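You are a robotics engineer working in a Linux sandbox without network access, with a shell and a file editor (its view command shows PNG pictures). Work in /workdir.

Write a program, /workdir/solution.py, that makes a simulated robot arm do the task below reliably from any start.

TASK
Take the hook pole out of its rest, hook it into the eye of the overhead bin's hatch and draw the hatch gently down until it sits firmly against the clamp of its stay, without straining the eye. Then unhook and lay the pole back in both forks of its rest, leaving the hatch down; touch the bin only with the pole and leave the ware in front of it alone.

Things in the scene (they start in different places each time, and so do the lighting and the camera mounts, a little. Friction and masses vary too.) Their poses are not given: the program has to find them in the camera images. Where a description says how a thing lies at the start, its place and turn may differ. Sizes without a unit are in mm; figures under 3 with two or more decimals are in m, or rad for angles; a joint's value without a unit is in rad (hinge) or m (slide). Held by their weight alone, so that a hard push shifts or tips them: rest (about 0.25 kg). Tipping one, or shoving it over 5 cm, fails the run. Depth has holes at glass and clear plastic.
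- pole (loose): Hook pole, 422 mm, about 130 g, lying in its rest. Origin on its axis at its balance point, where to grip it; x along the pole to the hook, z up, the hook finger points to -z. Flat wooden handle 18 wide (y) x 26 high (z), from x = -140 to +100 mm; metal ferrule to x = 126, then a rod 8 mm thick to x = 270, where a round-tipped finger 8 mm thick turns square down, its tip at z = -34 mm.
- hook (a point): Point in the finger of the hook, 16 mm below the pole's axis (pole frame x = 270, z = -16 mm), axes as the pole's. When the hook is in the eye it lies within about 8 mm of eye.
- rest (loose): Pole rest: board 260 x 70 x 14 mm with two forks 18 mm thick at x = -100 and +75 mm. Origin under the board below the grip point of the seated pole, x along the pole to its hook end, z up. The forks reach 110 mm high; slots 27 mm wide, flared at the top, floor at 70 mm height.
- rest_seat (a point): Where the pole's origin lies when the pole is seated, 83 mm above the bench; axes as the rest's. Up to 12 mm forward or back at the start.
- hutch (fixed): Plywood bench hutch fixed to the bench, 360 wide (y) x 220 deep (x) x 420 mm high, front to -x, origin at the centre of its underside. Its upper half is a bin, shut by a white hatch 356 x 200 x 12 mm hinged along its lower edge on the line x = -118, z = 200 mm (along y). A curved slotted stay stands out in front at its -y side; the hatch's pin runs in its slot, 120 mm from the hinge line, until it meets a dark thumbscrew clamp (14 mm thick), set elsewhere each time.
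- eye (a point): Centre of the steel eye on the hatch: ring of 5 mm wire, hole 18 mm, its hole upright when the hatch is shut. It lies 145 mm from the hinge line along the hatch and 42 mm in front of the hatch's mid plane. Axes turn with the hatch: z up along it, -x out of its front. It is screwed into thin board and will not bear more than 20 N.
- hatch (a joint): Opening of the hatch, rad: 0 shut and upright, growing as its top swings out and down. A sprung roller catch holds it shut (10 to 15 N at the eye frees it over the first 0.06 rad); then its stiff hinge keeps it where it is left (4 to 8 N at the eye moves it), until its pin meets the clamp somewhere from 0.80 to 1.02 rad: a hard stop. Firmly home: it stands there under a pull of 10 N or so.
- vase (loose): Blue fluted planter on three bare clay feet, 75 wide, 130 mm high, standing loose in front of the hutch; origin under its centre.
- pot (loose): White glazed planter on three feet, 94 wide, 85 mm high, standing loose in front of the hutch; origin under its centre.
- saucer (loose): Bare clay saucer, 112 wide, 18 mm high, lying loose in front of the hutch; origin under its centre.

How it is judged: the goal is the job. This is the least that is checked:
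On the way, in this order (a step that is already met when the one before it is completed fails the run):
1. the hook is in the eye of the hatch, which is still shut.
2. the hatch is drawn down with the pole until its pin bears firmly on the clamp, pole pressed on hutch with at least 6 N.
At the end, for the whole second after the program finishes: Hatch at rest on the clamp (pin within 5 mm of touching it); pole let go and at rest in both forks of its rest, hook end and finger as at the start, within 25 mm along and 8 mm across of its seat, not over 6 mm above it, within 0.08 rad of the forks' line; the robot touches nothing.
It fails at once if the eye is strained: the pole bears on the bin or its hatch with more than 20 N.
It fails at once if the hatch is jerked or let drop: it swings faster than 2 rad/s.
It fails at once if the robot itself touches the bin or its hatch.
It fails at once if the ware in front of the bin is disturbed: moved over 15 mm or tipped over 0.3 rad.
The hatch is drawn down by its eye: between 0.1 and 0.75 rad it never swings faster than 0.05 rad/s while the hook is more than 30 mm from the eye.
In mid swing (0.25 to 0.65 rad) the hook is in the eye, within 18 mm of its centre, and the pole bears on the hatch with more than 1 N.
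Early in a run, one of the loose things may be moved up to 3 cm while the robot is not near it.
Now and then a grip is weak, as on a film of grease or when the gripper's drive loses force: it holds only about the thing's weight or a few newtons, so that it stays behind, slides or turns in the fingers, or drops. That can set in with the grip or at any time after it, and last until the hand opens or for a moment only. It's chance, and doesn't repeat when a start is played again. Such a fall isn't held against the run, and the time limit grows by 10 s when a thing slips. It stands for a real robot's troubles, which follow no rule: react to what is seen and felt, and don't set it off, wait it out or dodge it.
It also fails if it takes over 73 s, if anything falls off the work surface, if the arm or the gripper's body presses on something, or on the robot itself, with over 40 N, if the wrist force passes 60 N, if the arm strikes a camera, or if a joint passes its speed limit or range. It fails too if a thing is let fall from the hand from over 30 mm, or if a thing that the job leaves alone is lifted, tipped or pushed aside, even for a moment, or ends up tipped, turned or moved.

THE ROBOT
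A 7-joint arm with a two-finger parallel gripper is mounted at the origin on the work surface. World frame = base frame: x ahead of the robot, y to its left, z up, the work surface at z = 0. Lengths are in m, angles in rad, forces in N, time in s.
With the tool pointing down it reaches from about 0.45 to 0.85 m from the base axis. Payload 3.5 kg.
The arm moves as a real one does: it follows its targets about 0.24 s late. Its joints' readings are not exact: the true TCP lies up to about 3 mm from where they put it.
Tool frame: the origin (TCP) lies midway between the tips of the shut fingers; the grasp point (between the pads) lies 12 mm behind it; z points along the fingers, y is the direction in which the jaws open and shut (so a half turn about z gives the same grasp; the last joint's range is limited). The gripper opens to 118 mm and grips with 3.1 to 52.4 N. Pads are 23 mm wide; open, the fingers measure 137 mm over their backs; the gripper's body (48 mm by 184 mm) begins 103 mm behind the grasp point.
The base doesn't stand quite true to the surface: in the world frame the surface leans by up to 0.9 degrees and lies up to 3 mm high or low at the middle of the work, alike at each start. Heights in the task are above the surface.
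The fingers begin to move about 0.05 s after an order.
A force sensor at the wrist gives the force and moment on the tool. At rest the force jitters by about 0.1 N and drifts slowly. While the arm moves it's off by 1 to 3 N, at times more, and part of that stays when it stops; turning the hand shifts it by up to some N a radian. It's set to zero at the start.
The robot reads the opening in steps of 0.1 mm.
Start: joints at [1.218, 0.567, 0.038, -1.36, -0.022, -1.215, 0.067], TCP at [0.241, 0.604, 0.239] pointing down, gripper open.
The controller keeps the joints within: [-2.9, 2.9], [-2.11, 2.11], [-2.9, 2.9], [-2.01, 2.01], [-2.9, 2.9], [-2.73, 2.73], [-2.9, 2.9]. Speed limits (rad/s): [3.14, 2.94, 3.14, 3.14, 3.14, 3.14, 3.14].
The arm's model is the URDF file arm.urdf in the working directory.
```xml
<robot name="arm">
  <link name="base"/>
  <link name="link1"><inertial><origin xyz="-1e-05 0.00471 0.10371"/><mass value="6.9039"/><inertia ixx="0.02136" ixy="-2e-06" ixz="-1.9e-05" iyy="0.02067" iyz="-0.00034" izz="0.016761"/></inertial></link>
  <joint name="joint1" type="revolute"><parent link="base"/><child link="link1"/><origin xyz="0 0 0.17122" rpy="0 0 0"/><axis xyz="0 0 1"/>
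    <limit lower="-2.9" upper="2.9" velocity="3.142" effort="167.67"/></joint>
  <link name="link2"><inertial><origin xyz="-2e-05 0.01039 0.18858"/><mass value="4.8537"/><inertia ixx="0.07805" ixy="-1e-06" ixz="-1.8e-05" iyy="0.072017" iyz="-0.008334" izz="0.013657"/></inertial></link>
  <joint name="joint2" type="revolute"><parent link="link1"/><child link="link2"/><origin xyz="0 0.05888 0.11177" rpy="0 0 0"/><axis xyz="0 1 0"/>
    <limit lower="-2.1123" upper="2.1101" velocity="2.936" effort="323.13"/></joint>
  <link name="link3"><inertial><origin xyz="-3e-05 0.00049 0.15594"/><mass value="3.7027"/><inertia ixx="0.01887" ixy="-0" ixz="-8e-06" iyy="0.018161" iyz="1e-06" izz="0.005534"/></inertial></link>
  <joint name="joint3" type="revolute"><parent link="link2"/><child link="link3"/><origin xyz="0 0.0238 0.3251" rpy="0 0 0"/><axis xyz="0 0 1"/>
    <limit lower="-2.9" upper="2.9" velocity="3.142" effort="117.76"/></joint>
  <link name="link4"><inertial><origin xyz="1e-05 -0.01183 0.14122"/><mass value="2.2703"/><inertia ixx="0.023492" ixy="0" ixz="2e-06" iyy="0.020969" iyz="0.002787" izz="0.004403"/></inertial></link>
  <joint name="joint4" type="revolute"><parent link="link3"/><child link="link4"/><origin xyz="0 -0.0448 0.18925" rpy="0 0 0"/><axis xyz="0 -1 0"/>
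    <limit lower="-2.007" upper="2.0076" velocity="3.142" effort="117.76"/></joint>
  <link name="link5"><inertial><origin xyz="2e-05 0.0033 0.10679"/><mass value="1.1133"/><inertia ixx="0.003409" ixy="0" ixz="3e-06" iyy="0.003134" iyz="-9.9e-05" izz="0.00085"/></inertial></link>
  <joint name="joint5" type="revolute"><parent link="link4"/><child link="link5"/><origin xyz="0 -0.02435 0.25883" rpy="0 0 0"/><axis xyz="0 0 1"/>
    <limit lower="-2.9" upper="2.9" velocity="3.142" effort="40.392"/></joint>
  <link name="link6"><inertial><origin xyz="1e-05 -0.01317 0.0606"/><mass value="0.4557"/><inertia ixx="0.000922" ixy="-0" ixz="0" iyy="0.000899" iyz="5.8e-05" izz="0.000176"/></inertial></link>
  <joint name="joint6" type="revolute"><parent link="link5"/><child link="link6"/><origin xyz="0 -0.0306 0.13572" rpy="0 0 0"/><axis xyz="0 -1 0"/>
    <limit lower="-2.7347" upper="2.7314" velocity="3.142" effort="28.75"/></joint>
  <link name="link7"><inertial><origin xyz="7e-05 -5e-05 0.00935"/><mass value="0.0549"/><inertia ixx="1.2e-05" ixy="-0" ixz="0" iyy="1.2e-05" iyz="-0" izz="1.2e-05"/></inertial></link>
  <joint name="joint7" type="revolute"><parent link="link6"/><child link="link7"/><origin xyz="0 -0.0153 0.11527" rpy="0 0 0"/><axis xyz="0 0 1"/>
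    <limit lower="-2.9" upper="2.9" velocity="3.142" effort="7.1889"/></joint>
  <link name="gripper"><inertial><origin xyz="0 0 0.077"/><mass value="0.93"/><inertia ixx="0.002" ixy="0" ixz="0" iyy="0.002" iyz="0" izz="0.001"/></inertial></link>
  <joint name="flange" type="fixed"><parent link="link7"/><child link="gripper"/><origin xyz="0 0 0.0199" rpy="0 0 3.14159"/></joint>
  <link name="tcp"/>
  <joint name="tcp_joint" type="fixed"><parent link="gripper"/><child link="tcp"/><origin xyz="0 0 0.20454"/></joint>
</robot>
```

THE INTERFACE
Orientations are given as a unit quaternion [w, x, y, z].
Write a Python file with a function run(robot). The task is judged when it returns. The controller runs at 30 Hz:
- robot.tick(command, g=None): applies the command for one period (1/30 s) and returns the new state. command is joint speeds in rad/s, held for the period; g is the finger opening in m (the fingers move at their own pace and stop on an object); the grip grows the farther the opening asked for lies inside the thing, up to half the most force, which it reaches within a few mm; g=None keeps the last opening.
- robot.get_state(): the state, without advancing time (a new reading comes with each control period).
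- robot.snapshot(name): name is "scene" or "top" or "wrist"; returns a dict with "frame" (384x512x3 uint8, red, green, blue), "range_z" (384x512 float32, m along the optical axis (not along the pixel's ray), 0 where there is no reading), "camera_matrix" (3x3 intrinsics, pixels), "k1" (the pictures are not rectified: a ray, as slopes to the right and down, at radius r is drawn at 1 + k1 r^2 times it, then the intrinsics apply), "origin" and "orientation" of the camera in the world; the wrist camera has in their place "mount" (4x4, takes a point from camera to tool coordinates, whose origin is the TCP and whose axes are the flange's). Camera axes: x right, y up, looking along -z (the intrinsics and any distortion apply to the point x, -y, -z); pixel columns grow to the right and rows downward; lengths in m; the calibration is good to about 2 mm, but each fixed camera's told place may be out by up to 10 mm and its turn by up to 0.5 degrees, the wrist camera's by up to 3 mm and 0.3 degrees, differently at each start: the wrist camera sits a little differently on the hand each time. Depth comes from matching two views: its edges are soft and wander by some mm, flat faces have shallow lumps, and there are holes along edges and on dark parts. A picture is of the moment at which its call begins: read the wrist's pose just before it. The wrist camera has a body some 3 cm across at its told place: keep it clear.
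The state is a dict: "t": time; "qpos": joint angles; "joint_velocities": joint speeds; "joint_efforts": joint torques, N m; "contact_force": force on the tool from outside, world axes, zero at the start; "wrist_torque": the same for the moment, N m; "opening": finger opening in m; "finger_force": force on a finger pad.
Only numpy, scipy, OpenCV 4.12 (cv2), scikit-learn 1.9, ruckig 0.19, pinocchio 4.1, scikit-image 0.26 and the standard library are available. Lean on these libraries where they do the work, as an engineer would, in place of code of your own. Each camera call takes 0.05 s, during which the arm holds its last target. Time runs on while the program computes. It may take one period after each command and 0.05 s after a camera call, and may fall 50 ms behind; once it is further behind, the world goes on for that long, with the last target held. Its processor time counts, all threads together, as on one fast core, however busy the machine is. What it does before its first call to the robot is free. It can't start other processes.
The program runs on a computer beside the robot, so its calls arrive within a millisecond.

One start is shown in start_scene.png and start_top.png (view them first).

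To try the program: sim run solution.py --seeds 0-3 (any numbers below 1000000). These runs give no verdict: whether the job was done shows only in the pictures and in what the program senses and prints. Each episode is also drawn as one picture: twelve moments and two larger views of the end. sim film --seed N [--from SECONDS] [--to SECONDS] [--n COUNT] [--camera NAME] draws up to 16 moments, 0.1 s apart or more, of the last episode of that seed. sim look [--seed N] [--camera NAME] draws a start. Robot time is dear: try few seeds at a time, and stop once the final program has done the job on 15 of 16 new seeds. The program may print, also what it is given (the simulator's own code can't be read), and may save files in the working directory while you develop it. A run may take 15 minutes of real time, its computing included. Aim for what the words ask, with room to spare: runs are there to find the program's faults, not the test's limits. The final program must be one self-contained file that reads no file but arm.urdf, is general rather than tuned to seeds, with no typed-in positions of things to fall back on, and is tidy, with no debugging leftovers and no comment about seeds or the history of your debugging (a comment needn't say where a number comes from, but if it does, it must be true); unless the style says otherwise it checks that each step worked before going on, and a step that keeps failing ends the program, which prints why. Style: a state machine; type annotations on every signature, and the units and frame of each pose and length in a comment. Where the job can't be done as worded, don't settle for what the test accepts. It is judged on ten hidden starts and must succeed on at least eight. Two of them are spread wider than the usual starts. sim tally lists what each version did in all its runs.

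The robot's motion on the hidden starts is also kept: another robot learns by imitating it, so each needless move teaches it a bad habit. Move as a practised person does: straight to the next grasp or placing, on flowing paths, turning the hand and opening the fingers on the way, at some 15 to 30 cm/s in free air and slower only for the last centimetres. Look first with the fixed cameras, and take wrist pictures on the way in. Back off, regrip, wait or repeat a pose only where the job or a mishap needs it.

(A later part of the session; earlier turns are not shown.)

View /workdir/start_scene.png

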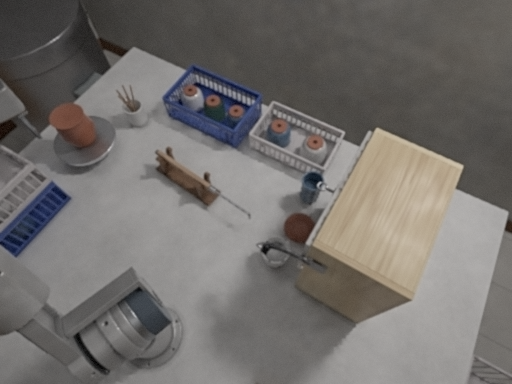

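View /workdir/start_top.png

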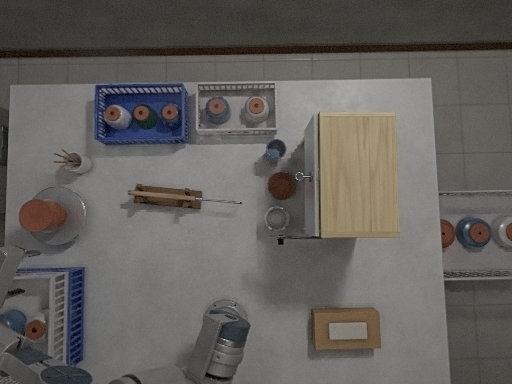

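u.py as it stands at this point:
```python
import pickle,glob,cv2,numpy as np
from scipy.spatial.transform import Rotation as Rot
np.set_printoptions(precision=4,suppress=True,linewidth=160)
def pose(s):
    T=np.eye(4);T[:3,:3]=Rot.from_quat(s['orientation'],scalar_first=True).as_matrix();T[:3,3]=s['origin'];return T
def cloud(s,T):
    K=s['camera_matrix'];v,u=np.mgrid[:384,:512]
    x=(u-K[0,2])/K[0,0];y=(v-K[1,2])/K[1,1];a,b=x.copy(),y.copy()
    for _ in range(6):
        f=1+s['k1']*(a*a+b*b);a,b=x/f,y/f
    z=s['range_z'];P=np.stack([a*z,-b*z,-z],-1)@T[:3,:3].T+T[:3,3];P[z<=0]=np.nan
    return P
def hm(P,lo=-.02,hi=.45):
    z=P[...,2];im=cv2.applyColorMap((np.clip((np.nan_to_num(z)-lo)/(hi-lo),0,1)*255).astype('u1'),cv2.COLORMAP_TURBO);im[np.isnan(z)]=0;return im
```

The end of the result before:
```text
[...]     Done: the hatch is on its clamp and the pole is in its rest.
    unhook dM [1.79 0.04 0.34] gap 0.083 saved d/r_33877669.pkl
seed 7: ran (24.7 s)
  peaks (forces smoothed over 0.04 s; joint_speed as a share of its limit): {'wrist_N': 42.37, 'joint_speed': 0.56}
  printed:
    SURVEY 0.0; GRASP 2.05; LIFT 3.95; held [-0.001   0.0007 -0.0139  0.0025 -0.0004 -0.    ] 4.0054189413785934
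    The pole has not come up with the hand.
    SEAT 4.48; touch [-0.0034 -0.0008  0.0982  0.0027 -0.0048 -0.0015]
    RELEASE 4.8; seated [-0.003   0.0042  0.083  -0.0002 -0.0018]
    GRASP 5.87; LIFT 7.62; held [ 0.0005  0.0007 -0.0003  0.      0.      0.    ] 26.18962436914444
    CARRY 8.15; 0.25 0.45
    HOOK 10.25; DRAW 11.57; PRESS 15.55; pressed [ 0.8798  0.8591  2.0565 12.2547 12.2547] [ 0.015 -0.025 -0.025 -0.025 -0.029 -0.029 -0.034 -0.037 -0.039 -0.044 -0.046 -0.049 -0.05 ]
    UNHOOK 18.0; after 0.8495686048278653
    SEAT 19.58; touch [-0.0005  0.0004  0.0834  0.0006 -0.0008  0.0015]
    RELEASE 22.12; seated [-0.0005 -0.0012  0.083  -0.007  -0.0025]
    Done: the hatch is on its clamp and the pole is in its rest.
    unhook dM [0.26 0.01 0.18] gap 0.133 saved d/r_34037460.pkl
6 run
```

```bash
cd /workdir; cat > t9.py <<'E'
from u import *
from lib import *
import sys
K=Kinematics()
L,S=pickle.load(open(sys.argv[1],'rb'));a,b,st=map(float,sys.argv[2:5])
c=S[0][1]['qpos']+np.cumsum([l[0] for l in L],0)/30
for i in range(0,len(L),int(st)):
    s=L[i][2]
    if a<s['t']<b:print(round(s['t'],2),stance_of(K.tcp(c[i])@GRIP_IN_TCP)[:3],stance_of(K.tcp(s['qpos'])@GRIP_IN_TCP)[:3],s['contact_force'].round(1),s['wrist_torque'].round(2),round(s['opening'],4),round(s['finger_force'],1))
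E
python3 t9.py d/r_34037460.pkl 3.5 5.5 1; echo; python3 t9.py d/r_33877669.pkl 14.3 16.4 2;echo;  python3 t9.py d/r_33557440.pkl 14.1 16.2 2
cat > t10.py <<'E'
from u import *
from lib import *
import sys
K=Kinematics()
for f in sys.argv[1:]:
    L,S=pickle.load(open(f,'rb'));S=S[:-1]
    v=View(S[0][2],np.eye(4));h0=find_hutch(v,v.bench())
    W=[(st['t'],View(x,K.tcp(st['qpos']))) for n,st,x in S if n=='wrist']
    h=refine_hutch(W[4][1],h0);print(f)
    v=W[4][1];H=hatch_pose(h,0)
    zs=np.arange(-.02,.02,.0005);g=moved(H,np.array([[(-.006,y,z) for y in np.r_[np.arange(-.06,-.03,.003),np.arange(.03,.06,.003)]] for z in zs]))
    w=v.sample(v.colour,g).mean((1,2));wa=v.sample(v.warmth,g).mean(1);print('edge',zs[np.argmax(abs(np.gradient(w)))],zs[np.argmax(abs(np.gradient(wa)))])
    for t,v in W[4:-2:2]:
        a=measure_hatch(v,h)
        P=v.cloud(hatch_pose(h,a)).reshape(-1,3);P=P[(abs(P[:,0]+.006)<.012)&(abs(abs(P[:,1])-.095)<.05)&(abs(P[:,2]-.1)<.085)]
        pl=fit_plane(P[:,[1,2,0]],.002);print(round(t,1),round(a,3),'slope',round(a-pl[1],3),'off',round(pl[2]+.006,4),P[:,2].max().round(3),local(h,moved(v.bench(),np.r_[h[:2,3],0]))[2].round(4))
E
python3 t10.py d/r_33635371.pkl d/r_33540921.pkl d/r_33557440.pkl
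```

```text
3.52 [0.5393 0.2342 0.0749] [0.5398 0.2345 0.0769] [-0.5 -0.2  0.1] [ 0.51  0.09 -0.03] 0.048 0.0
3.55 [0.5393 0.2342 0.0749] [0.5398 0.2345 0.0767] [-0.6 -0.4  0.2] [ 0.5   0.07 -0.02] 0.048 0.0
3.58 [0.5393 0.2342 0.0749] [0.5398 0.2345 0.0765] [-0.6 -0.   0.1] [ 0.5   0.08 -0.02] 0.048 0.0
3.62 [0.5393 0.2342 0.0749] [0.5398 0.2346 0.0763] [-0.7 -0.2  0.2] [ 0.5   0.09 -0.01] 0.0471 0.0
3.65 [0.5393 0.2342 0.0749] [0.5398 0.2346 0.0762] [-0.5 -0.2  0.3] [ 0.49  0.07 -0.02] 0.0429 0.0
3.68 [0.5393 0.2342 0.0749] [0.5398 0.2346 0.0761] [-0.7 -0.1  0.1] [ 0.49  0.09 -0.02] 0.037 0.0
3.72 [0.5393 0.2342 0.0749] [0.5398 0.2346 0.076 ] [-0.6 -0.3 -0. ] [ 0.5   0.09 -0.02] 0.0301 0.0
3.75 [0.5393 0.2342 0.0749] [0.5398 0.2346 0.0759] [-0.9 -0.3 -0. ] [ 0.5   0.09 -0.03] 0.0229 0.0
3.78 [0.5393 0.2342 0.0749] [0.5398 0.2346 0.0759] [-0.9 -0.5  0.6] [0.43 0.09 0.  ] 0.0179 26.2
3.82 [0.5393 0.2342 0.0749] [0.5398 0.2346 0.0759] [-0.4  0.3  2.4] [ 0.25 -0.02  0.06] 0.0179 26.2
3.85 [0.5393 0.2342 0.0749] [0.5398 0.2346 0.0759] [-0.6  0.3  2.5] [ 0.28 -0.01  0.04] 0.0179 26.2
3.88 [0.5393 0.2342 0.0749] [0.5398 0.2346 0.0759] [-0.6  0.4  2.5] [0.28 0.01 0.05] 0.0179 26.2
3.92 [0.5393 0.2342 0.0749] [0.5398 0.2346 0.0759] [-0.7  0.   2.5] [0.26 0.01 0.04] 0.0179 26.2
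3.95 [0.5393 0.2342 0.0749] [0.5398 0.2345 0.0758] [-0.8 -0.1  1. ] [ 0.37  0.06 -0.06] 0.018 14.7
3.98 [0.5393 0.2342 0.075 ] [0.5398 0.2345 0.0758] [-0.5 -0.5  0.4] [ 0.43  0.03 -0.04] 0.018 5.7
4.02 [0.5393 0.2342 0.0751] [0.5398 0.2345 0.0758] [-0.2 -0.2  0.2] [ 0.45  0.04 -0.03] 0.018 4.4
4.05 [0.5393 0.2342 0.0755] [0.5398 0.2346 0.0758] [-0.4 -0.6  0.3] [ 0.44  0.03 -0.02] 0.018 4.1
4.08 [0.5393 0.2342 0.0764] [0.5398 0.2346 0.0758] [-0.4 -0.4  0.2] [ 0.44  0.02 -0.03] 0.018 4.0
4.12 [0.5393 0.2342 0.0777] [0.5398 0.2346 0.0758] [-0.4 -0.5  0.2] [ 0.45  0.03 -0.02] 0.018 4.0
4.15 [0.5393 0.2342 0.0797] [0.5398 0.2346 0.0758] [-0.5 -0.1  0.3] [ 0.44  0.03 -0.02] 0.018 4.0
4.18 [0.5393 0.2342 0.0824] [0.5398 0.2345 0.0758] [-0.4 -0.6  0.4] [ 0.45  0.02 -0.04] 0.018 4.0
4.22 [0.5393 0.2342 0.0857] [0.5398 0.2345 0.0758] [-0.6 -0.4  0.1] [ 0.44  0.03 -0.02] 0.018 4.0
4.25 [0.5393 0.2342 0.0897] [0.5397 0.2346 0.0758] [-0.5 -0.5  0.2] [ 0.45  0.03 -0.03] 0.018 4.0
4.28 [0.5393 0.2342 0.0943] [0.5398 0.2346 0.0758] [-0.2 -0.5  0.1] [ 0.45  0.03 -0.03] 0.018 4.0
4.32 [0.5393 0.2342 0.0993] [0.5397 0.2346 0.0759] [-1.2 -1.  -1.2] [ 0.55  0.12 -0.07] 0.018 4.0
4.35 [0.5393 0.2342 0.1047] [0.5396 0.2345 0.0768] [-0.1 -0.1 -1.2] [0.61 0.02 0.04] 0.018 4.0
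4.38 [0.5393 0.2342 0.1102] [0.539  0.2342 0.0789] [ 0.2 -0.2 -1.4] [0.59 0.04 0.04] 0.018 4.0
4.42 [0.5393 0.2342 0.1158] [0.5383 0.2338 0.0818] [ 0.3 -0.9 -0.7] [0.57 0.03 0.01] 0.018 4.0
4.45 [0.5393 0.2342 0.1213] [0.5377 0.2336 0.0853] [ 0.5  0.4 -1.4] [0.56 0.03 0.03] 0.018 4.0
4.48 [0.5393 0.2342 0.1304] [0.537  0.2334 0.0894] [ 0.1 -0.2 -1.4] [0.56 0.03 0.04] 0.018 4.0
4.57 [0.5371 0.2333 0.0895] [0.5358 0.233  0.1017] [-0.9 -0.4  0.2] [ 0.5   0.12 -0.05] 0.0176 3.9
4.6 [0.5374 0.2332 0.0896] [0.5362 0.2334 0.1072] [-1.1 -0.2  0.9] [ 0.44  0.08 -0.02] 0.013 0.0
4.63 [0.5378 0.2329 0.0898] [0.5372 0.2343 0.111 ] [-0.8  0.1  3.2] [ 0.33  0.03 -0.  ] 0.0095 0.0
4.67 [0.5384 0.2325 0.0901] [0.5377 0.2349 0.1118] [-0.1  0.4  2.1] [0.43 0.04 0.02] 0.0078 0.0
4.7 [0.539  0.2321 0.0904] [0.5375 0.2347 0.1111] [-0.5 -0.5  1.7] [ 0.42  0.07 -0.02] 0.0069 0.0
4.73 [0.5395 0.2318 0.0905] [0.5378 0.2348 0.1091] [-0.8 -0.1  1.1] [ 0.46  0.09 -0.04] 0.0065 0.0
4.77 [0.5398 0.2317 0.0904] [0.5384 0.2351 0.1063] [-0.7  0.7  0.7] [0.47 0.05 0.  ] 0.0062 0.0
4.8 [0.5399 0.2316 0.0902] [0.5388 0.2349 0.104 ] [-5.9  9.  33.3] [-2.67  0.46 -0.6 ] 0.006 16.7
4.83 [0.5388 0.2349 0.104 ] [0.5395 0.2337 0.1035] [-8.4 14.3 51.6] [-4.51  0.51 -0.82] 0.006 25.8
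4.87 [0.5388 0.2349 0.104 ] [0.5405 0.2323 0.1034] [-1.6 12.3 43.7] [-3.69 -0.34 -0.02] 0.0069 22.1
4.9 [0.5388 0.2349 0.104 ] [0.5414 0.2318 0.1034] [ 6.6  7.3 34.5] [-3.18 -1.55  1.1 ] 0.0111 17.3
4.93 [0.5388 0.2349 0.104 ] [0.5422 0.2316 0.1038] [ 8.4  3.6 31.9] [-3.35 -1.72  1.3 ] 0.017 15.7
4.97 [0.5388 0.2349 0.104 ] [0.5427 0.2315 0.1042] [ 8.4  6.1 36.7] [-3.71 -1.66  1.29] 0.0238 18.0
5.0 [0.5388 0.2349 0.1041] [0.5434 0.2316 0.1048] [ 7.8  5.7 39.2] [-4.2  -1.48  1.2 ] 0.0311 18.9
5.03 [0.5388 0.2349 0.1042] [0.5438 0.2318 0.1054] [ 6.8  4.4 38.7] [-4.38 -1.15  1.02] 0.0386 18.7
5.07 [0.5388 0.2348 0.1046] [0.5436 0.2318 0.1059] [ 4.1  2.7 31.5] [-3.58 -0.73  0.7 ] 0.0432 15.2
5.1 [0.5389 0.2348 0.1055] [0.5435 0.2318 0.1062] [ 3.3  1.8 25.1] [-2.88 -0.53  0.56] 0.0456 11.9
5.13 [0.539  0.2347 0.1068] [0.5435 0.2318 0.1065] [ 3.1 -0.1 21.7] [-2.6  -0.48  0.53] 0.0468 10.2
5.17 [0.5391 0.2346 0.1088] [0.5434 0.2319 0.1066] [ 2.8 -0.4 18.7] [-2.25 -0.42  0.48] 0.0474 8.8
5.2 [0.5393 0.2345 0.1112] [0.5434 0.2319 0.1068] [ 2.3 -0.8 15.7] [-1.86 -0.37  0.43] 0.0477 7.3
5.23 [0.5395 0.2343 0.114 ] [0.5433 0.2319 0.1069] [ 2.4 -1.7 11.9] [-1.52 -0.36  0.41] 0.0478 5.6
5.27 [0.5397 0.2341 0.1171] [0.5429 0.232  0.1071] [ 2.1 -2.7  8.6] [-1.07 -0.28  0.33] 0.048 3.8
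5.3 [0.54   0.234  0.1202] [0.5425 0.2322 0.1074] [ 0.9 -1.5  3.9] [-0.26 -0.18  0.22] 0.048 1.8
5.33 [0.5402 0.2338 0.1234] [0.5421 0.2325 0.1077] [-0.9 -0.2 -0.3] [ 0.55  0.09 -0.01] 0.048 0.0
5.37 [0.5404 0.2336 0.1263] [0.5416 0.2325 0.1087] [-0.6 -0.2 -0.6] [ 0.56  0.09 -0.02] 0.048 0.0
5.4 [0.5406 0.2335 0.129 ] [0.541  0.2322 0.1104] [-0.1 -0.3 -0.5] [ 0.52  0.08 -0.01] 0.048 0.0
5.43 [0.5408 0.2334 0.1312] [0.5404 0.2318 0.1125] [-0.5 -0.1 -0.5] [ 0.5   0.09 -0.02] 0.048 0.0
5.47 [0.5409 0.2333 0.1329] [0.54   0.2318 0.115 ] [-0.3 -0.1 -0.2] [ 0.5   0.09 -0.03] 0.048 0.0

14.32 [0.4988 0.0627 0.1225] [0.4983 0.0618 0.124 ] [  1.  -11.3   5.6] [-1.52  0.04  0.53] 0.0179 26.2
14.38 [0.4989 0.0627 0.1226] [0.4983 0.0617 0.1239] [  0.7 -11.4   5.6] [-1.51  0.02  0.41] 0.0179 26.2
14.5 [0.4989 0.0627 0.1227] [0.4983 0.0617 0.1238] [  0.8 -12.1   5.9] [-1.58  0.03  0.4 ] 0.0179 26.2
14.57 [0.4989 0.0624 0.1233] [0.4983 0.0617 0.1238] [  0.9 -11.9   6.1] [-1.59  0.03  0.38] 0.0179 26.2
14.63 [0.4989 0.0619 0.1245] [0.4983 0.0617 0.1238] [  0.9 -11.9   6. ] [-1.6   0.03  0.39] 0.0179 26.2
14.7 [0.4989 0.0613 0.1258] [0.4983 0.0617 0.1238] [  0.7 -12.    6.3] [-1.59  0.03  0.4 ] 0.0179 26.2
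14.77 [0.4989 0.0608 0.1269] [0.4983 0.0617 0.1238] [  0.8 -11.8   6.2] [-1.59  0.03  0.4 ] 0.0179 26.2
14.83 [0.4989 0.0606 0.1275] [0.4983 0.0617 0.1238] [  0.9 -12.3   5.8] [-1.59  0.02  0.4 ] 0.0179 26.2
14.9 [0.4989 0.061  0.1283] [0.4983 0.0618 0.1239] [  0.4 -11.6   6. ] [-1.57  0.02  0.38] 0.0179 26.2
14.97 [0.4989 0.0619 0.1303] [0.4984 0.0619 0.1243] [  0.5 -11.7   5.5] [-1.45  0.02  0.3 ] 0.0179 26.2
15.03 [0.499  0.0636 0.1338] [0.4986 0.0622 0.1249] [  0.5 -11.3   5.2] [-1.27  0.01  0.17] 0.0179 26.2
15.1 [0.499  0.0657 0.1383] [0.4988 0.0625 0.1256] [ -0.1 -10.4   4.5] [-1.05  0.01 -0.  ] 0.0179 26.2
15.17 [0.499  0.068  0.1431] [0.499  0.0629 0.1267] [-0.5 -9.1  2.9] [-0.59 -0.01 -0.23] 0.0179 26.2
15.23 [0.499  0.0703 0.1478] [0.499  0.0637 0.1287] [-0.9 -6.8  0.7] [ 0.48  0.03 -0.28] 0.0179 26.2
15.3 [0.499  0.0724 0.1522] [0.4991 0.0653 0.1321] [-0.8 -6.9  0.5] [ 0.54  0.   -0.22] 0.0179 26.2
15.37 [0.499  0.074  0.1556] [0.4992 0.0674 0.1363] [-0.7 -6.6  0.9] [ 0.51  0.01 -0.27] 0.0179 26.2
15.43 [0.499  0.075  0.1575] [0.4993 0.0695 0.1405] [-1.  -6.4  0.5] [ 0.48  0.01 -0.35] 0.0179 26.2
15.5 [0.499  0.0761 0.1591] [0.4999 0.0722 0.1441] [-0.2 -1.4 -0.1] [ 0.77  0.03 -0.03] 0.0179 26.2
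15.57 [0.499  0.0785 0.1615] [0.5001 0.0745 0.1479] [-0.8  0.1 -0.7] [0.92 0.03 0.02] 0.0179 26.2
15.63 [0.499  0.0828 0.1658] [0.4999 0.0761 0.1517] [-0.1 -0.6 -0.6] [ 0.91  0.03 -0.01] 0.0179 26.2
15.7 [0.499  0.0889 0.1719] [0.4997 0.0778 0.1552] [-0.5 -0.1 -0.8] [0.95 0.04 0.  ] 0.0179 26.2
15.77 [0.4991 0.0967 0.1798] [0.4994 0.0802 0.1592] [-0.3 -1.6 -1.5] [ 0.95  0.04 -0.01] 0.0179 26.2
15.83 [0.4991 0.1055 0.1887] [0.4994 0.0838 0.1646] [-0.4 -1.8 -1.3] [0.93 0.03 0.01] 0.0179 26.2
15.9 [0.4991 0.1146 0.1979] [0.4996 0.0888 0.1714] [-0.3 -0.8 -2.3] [0.93 0.03 0.03] 0.0179 26.2
15.97 [0.4991 0.1232 0.2066] [0.4999 0.0953 0.1794] [-0.8 -1.1 -0.3] [0.89 0.05 0.01] 0.0179 26.2
16.08 [0.4991 0.1351 0.2184] [0.5001 0.1094 0.1938] [-0.5 -0.4  0.2] [0.86 0.04 0.01] 0.0179 26.2
16.15 [0.4991 0.1403 0.2221] [0.5003 0.1174 0.2021] [-1.  -0.6 -0. ] [0.84 0.04 0.01] 0.0179 26.2
16.22 [0.4991 0.1453 0.2231] [0.5002 0.1245 0.2094] [-0.5 -1.   0.8] [0.82 0.04 0.  ] 0.0179 26.2
16.28 [0.4992 0.1512 0.2213] [0.5001 0.1311 0.2151] [-0.4 -1.4 -0.5] [0.77 0.04 0.02] 0.0179 26.2
16.35 [0.4993 0.1587 0.2176] [0.5    0.1371 0.2188] [-0.6 -0.6  0. ] [0.77 0.05 0.01] 0.0179 26.2

14.18 [0.5128 0.0354 0.1275] [0.5124 0.0347 0.1281] [ 0.2 -8.3  4.2] [-1.11  0.2   0.46] 0.0179 26.2
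14.25 [0.5128 0.0353 0.1278] [0.5124 0.0347 0.1281] [ 0.6 -8.3  4.1] [-1.09  0.21  0.46] 0.0179 26.2
14.32 [0.5127 0.0347 0.1286] [0.5124 0.0347 0.1281] [ 0.6 -8.2  4. ] [-1.12  0.21  0.45] 0.0179 26.2
14.38 [0.5126 0.0339 0.1296] [0.5124 0.0347 0.1281] [ 0.4 -8.2  4.3] [-1.11  0.2   0.47] 0.0179 26.2
14.45 [0.5125 0.0332 0.1306] [0.5124 0.0347 0.1281] [ 0.3 -8.4  4. ] [-1.11  0.21  0.44] 0.0179 26.2
14.52 [0.5125 0.0329 0.1312] [0.5124 0.0347 0.1281] [ 0.3 -8.3  4.4] [-1.11  0.2   0.45] 0.0179 26.2
14.58 [0.5125 0.0332 0.132 ] [0.5124 0.0347 0.1281] [ 0.7 -8.2  4.2] [-1.12  0.21  0.45] 0.0179 26.2
14.65 [0.5127 0.0342 0.134 ] [0.5124 0.0347 0.1281] [ 0.3 -8.4  4.1] [-1.09  0.2   0.46] 0.0179 26.2
14.72 [0.513  0.0359 0.1375] [0.5125 0.0349 0.1284] [ 0.6 -7.7  3.3] [-0.94  0.17  0.44] 0.0179 26.2
14.78 [0.5134 0.0381 0.1419] [0.5127 0.0351 0.1291] [ 0.2 -6.9  2.6] [-0.63  0.12  0.26] 0.0179 26.2
14.85 [0.5138 0.0404 0.1467] [0.5129 0.0355 0.1301] [-0.2 -5.4  1.6] [-0.17  0.01  0.02] 0.0179 26.2
14.92 [0.5142 0.0427 0.1514] [0.5131 0.0362 0.1319] [ 0.4 -3.3 -1.4] [ 0.76 -0.15 -0.08] 0.0179 26.2
14.98 [0.5146 0.0448 0.1558] [0.5133 0.0382 0.1358] [ 0.3 -1.4 -1.6] [ 0.87 -0.15 -0.  ] 0.0179 26.2
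15.05 [0.5149 0.0464 0.1591] [0.5137 0.0408 0.1409] [ 0.6 -1.2 -1.7] [ 0.88 -0.16  0.03] 0.0179 26.2
15.12 [0.5151 0.0474 0.161 ] [0.514  0.0434 0.146 ] [ 0.6  1.  -1.7] [ 0.96 -0.17  0.01] 0.0179 26.2
15.18 [0.5153 0.0486 0.1626] [0.5143 0.0457 0.1504] [ 0.3  0.4 -2. ] [ 0.97 -0.16  0.01] 0.0179 26.2
15.25 [0.5157 0.0509 0.165 ] [0.5145 0.0474 0.1542] [ 0.9  0.4 -1.6] [ 0.97 -0.18  0.01] 0.0179 26.2
15.32 [0.5164 0.055  0.1694] [0.5149 0.0486 0.1572] [ 1.1  0.5 -1.9] [ 0.99 -0.18  0.01] 0.0179 26.2
15.38 [0.5175 0.061  0.1756] [0.5155 0.0501 0.1603] [ 0.9  0.5 -1.7] [ 0.99 -0.16  0.02] 0.0179 26.2
15.45 [0.5188 0.0686 0.1836] [0.5167 0.0522 0.1645] [ 0.4  0.6 -1.6] [ 1.03 -0.17  0.  ] 0.0179 26.2
15.52 [0.5204 0.0773 0.1928] [0.5179 0.0557 0.1697] [ 0.5 -0.2 -2.5] [ 0.99 -0.18  0.03] 0.0179 26.2
15.58 [0.522  0.0864 0.2023] [0.5185 0.0607 0.176 ] [ 0.4  0.3 -2.3] [ 1.   -0.17  0.  ] 0.0179 26.2
15.65 [0.5235 0.0952 0.2116] [0.5198 0.0669 0.1841] [ 0.6  0.6 -2.2] [ 0.96 -0.15  0.01] 0.0179 26.2
15.72 [0.5253 0.1054 0.2223] [0.5214 0.074  0.1932] [ 0.6 -0.4 -1.5] [ 0.92 -0.16  0.01] 0.0179 26.2
15.83 [0.5263 0.1127 0.2294] [0.5241 0.0883 0.2087] [ 0.   1.1 -1.4] [ 0.89 -0.15  0.  ] 0.0179 26.2
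15.9 [0.526  0.1171 0.2316] [0.5253 0.0957 0.2163] [ 0.7  0.  -0.9] [ 0.86 -0.16  0.01] 0.0179 26.2
15.97 [0.5244 0.1218 0.231 ] [0.526  0.1025 0.2223] [ 0.3  0.9 -1.7] [ 0.87 -0.15  0.01] 0.0179 26.2
16.03 [0.5214 0.1276 0.2283] [0.5262 0.1085 0.2264] [ 0.5  0.1 -1.1] [ 0.84 -0.15  0.03] 0.0179 26.2
16.1 [0.5172 0.1352 0.2241] [0.5256 0.1138 0.2286] [ 0.8  0.2 -1.3] [ 0.84 -0.18  0.06] 0.0179 26.2
16.17 [0.5119 0.145  0.2188] [0.5236 0.1194 0.2292] [ 0.2  0.1 -1.2] [ 0.82 -0.15  0.01] 0.0179 26.2
d/r_33635371.pkl
edge 0.005500000000000022 0.0025000000000000196
7.4 0.001 slope -0.002 off -0.0003 0.167 -0.0
9.7 0.01 slope 0.013 off 0.0003 0.135 0.0005
10.4 0.116 slope 0.124 off 0.0008 0.131 0.0007
11.2 0.347 slope 0.368 off 0.0019 0.12 0.0014
11.9 0.568 slope 0.605 off 0.0031 0.107 0.0021
12.7 0.786 slope 0.843 off 0.0044 0.092 0.0028
14.2 0.867 slope 0.931 off 0.0046 0.084 0.0031
15.0 0.869 slope 0.938 off 0.0049 0.085 0.0031
d/r_33540921.pkl
edge 0.0025000000000000196 -0.004999999999999987
6.7 -0.0 slope 0.002 off 0.0002 0.174 0.0
8.9 0.01 slope 0.015 off 0.0005 0.142 0.0003
9.7 0.129 slope 0.138 off 0.0009 0.137 0.0005
10.5 0.364 slope 0.376 off 0.0012 0.126 0.0007
11.2 0.591 slope 0.608 off 0.0015 0.113 0.0011
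12.5 0.802 slope 0.819 off 0.0014 0.1 0.0015
13.7 0.808 slope 0.828 off 0.0016 0.099 0.0015
d/r_33557440.pkl
edge 0.0025000000000000196 0.0015000000000000187
6.8 -0.001 slope 0.0 off 0.0001 0.168 -0.0
9.1 0.002 slope 0.007 off 0.0005 0.139 0.0003
9.8 0.122 slope 0.133 off 0.0011 0.134 0.0005
10.6 0.349 slope 0.368 off 0.0018 0.125 0.001
11.3 0.567 slope 0.595 off 0.0023 0.112 0.0015
12.1 0.798 slope 0.83 off 0.0023 0.095 0.002
13.7 0.894 slope 0.94 off 0.0032 0.084 0.0023
15.7 0.918 slope 0.938 off 0.002 0.146 0.0014
```

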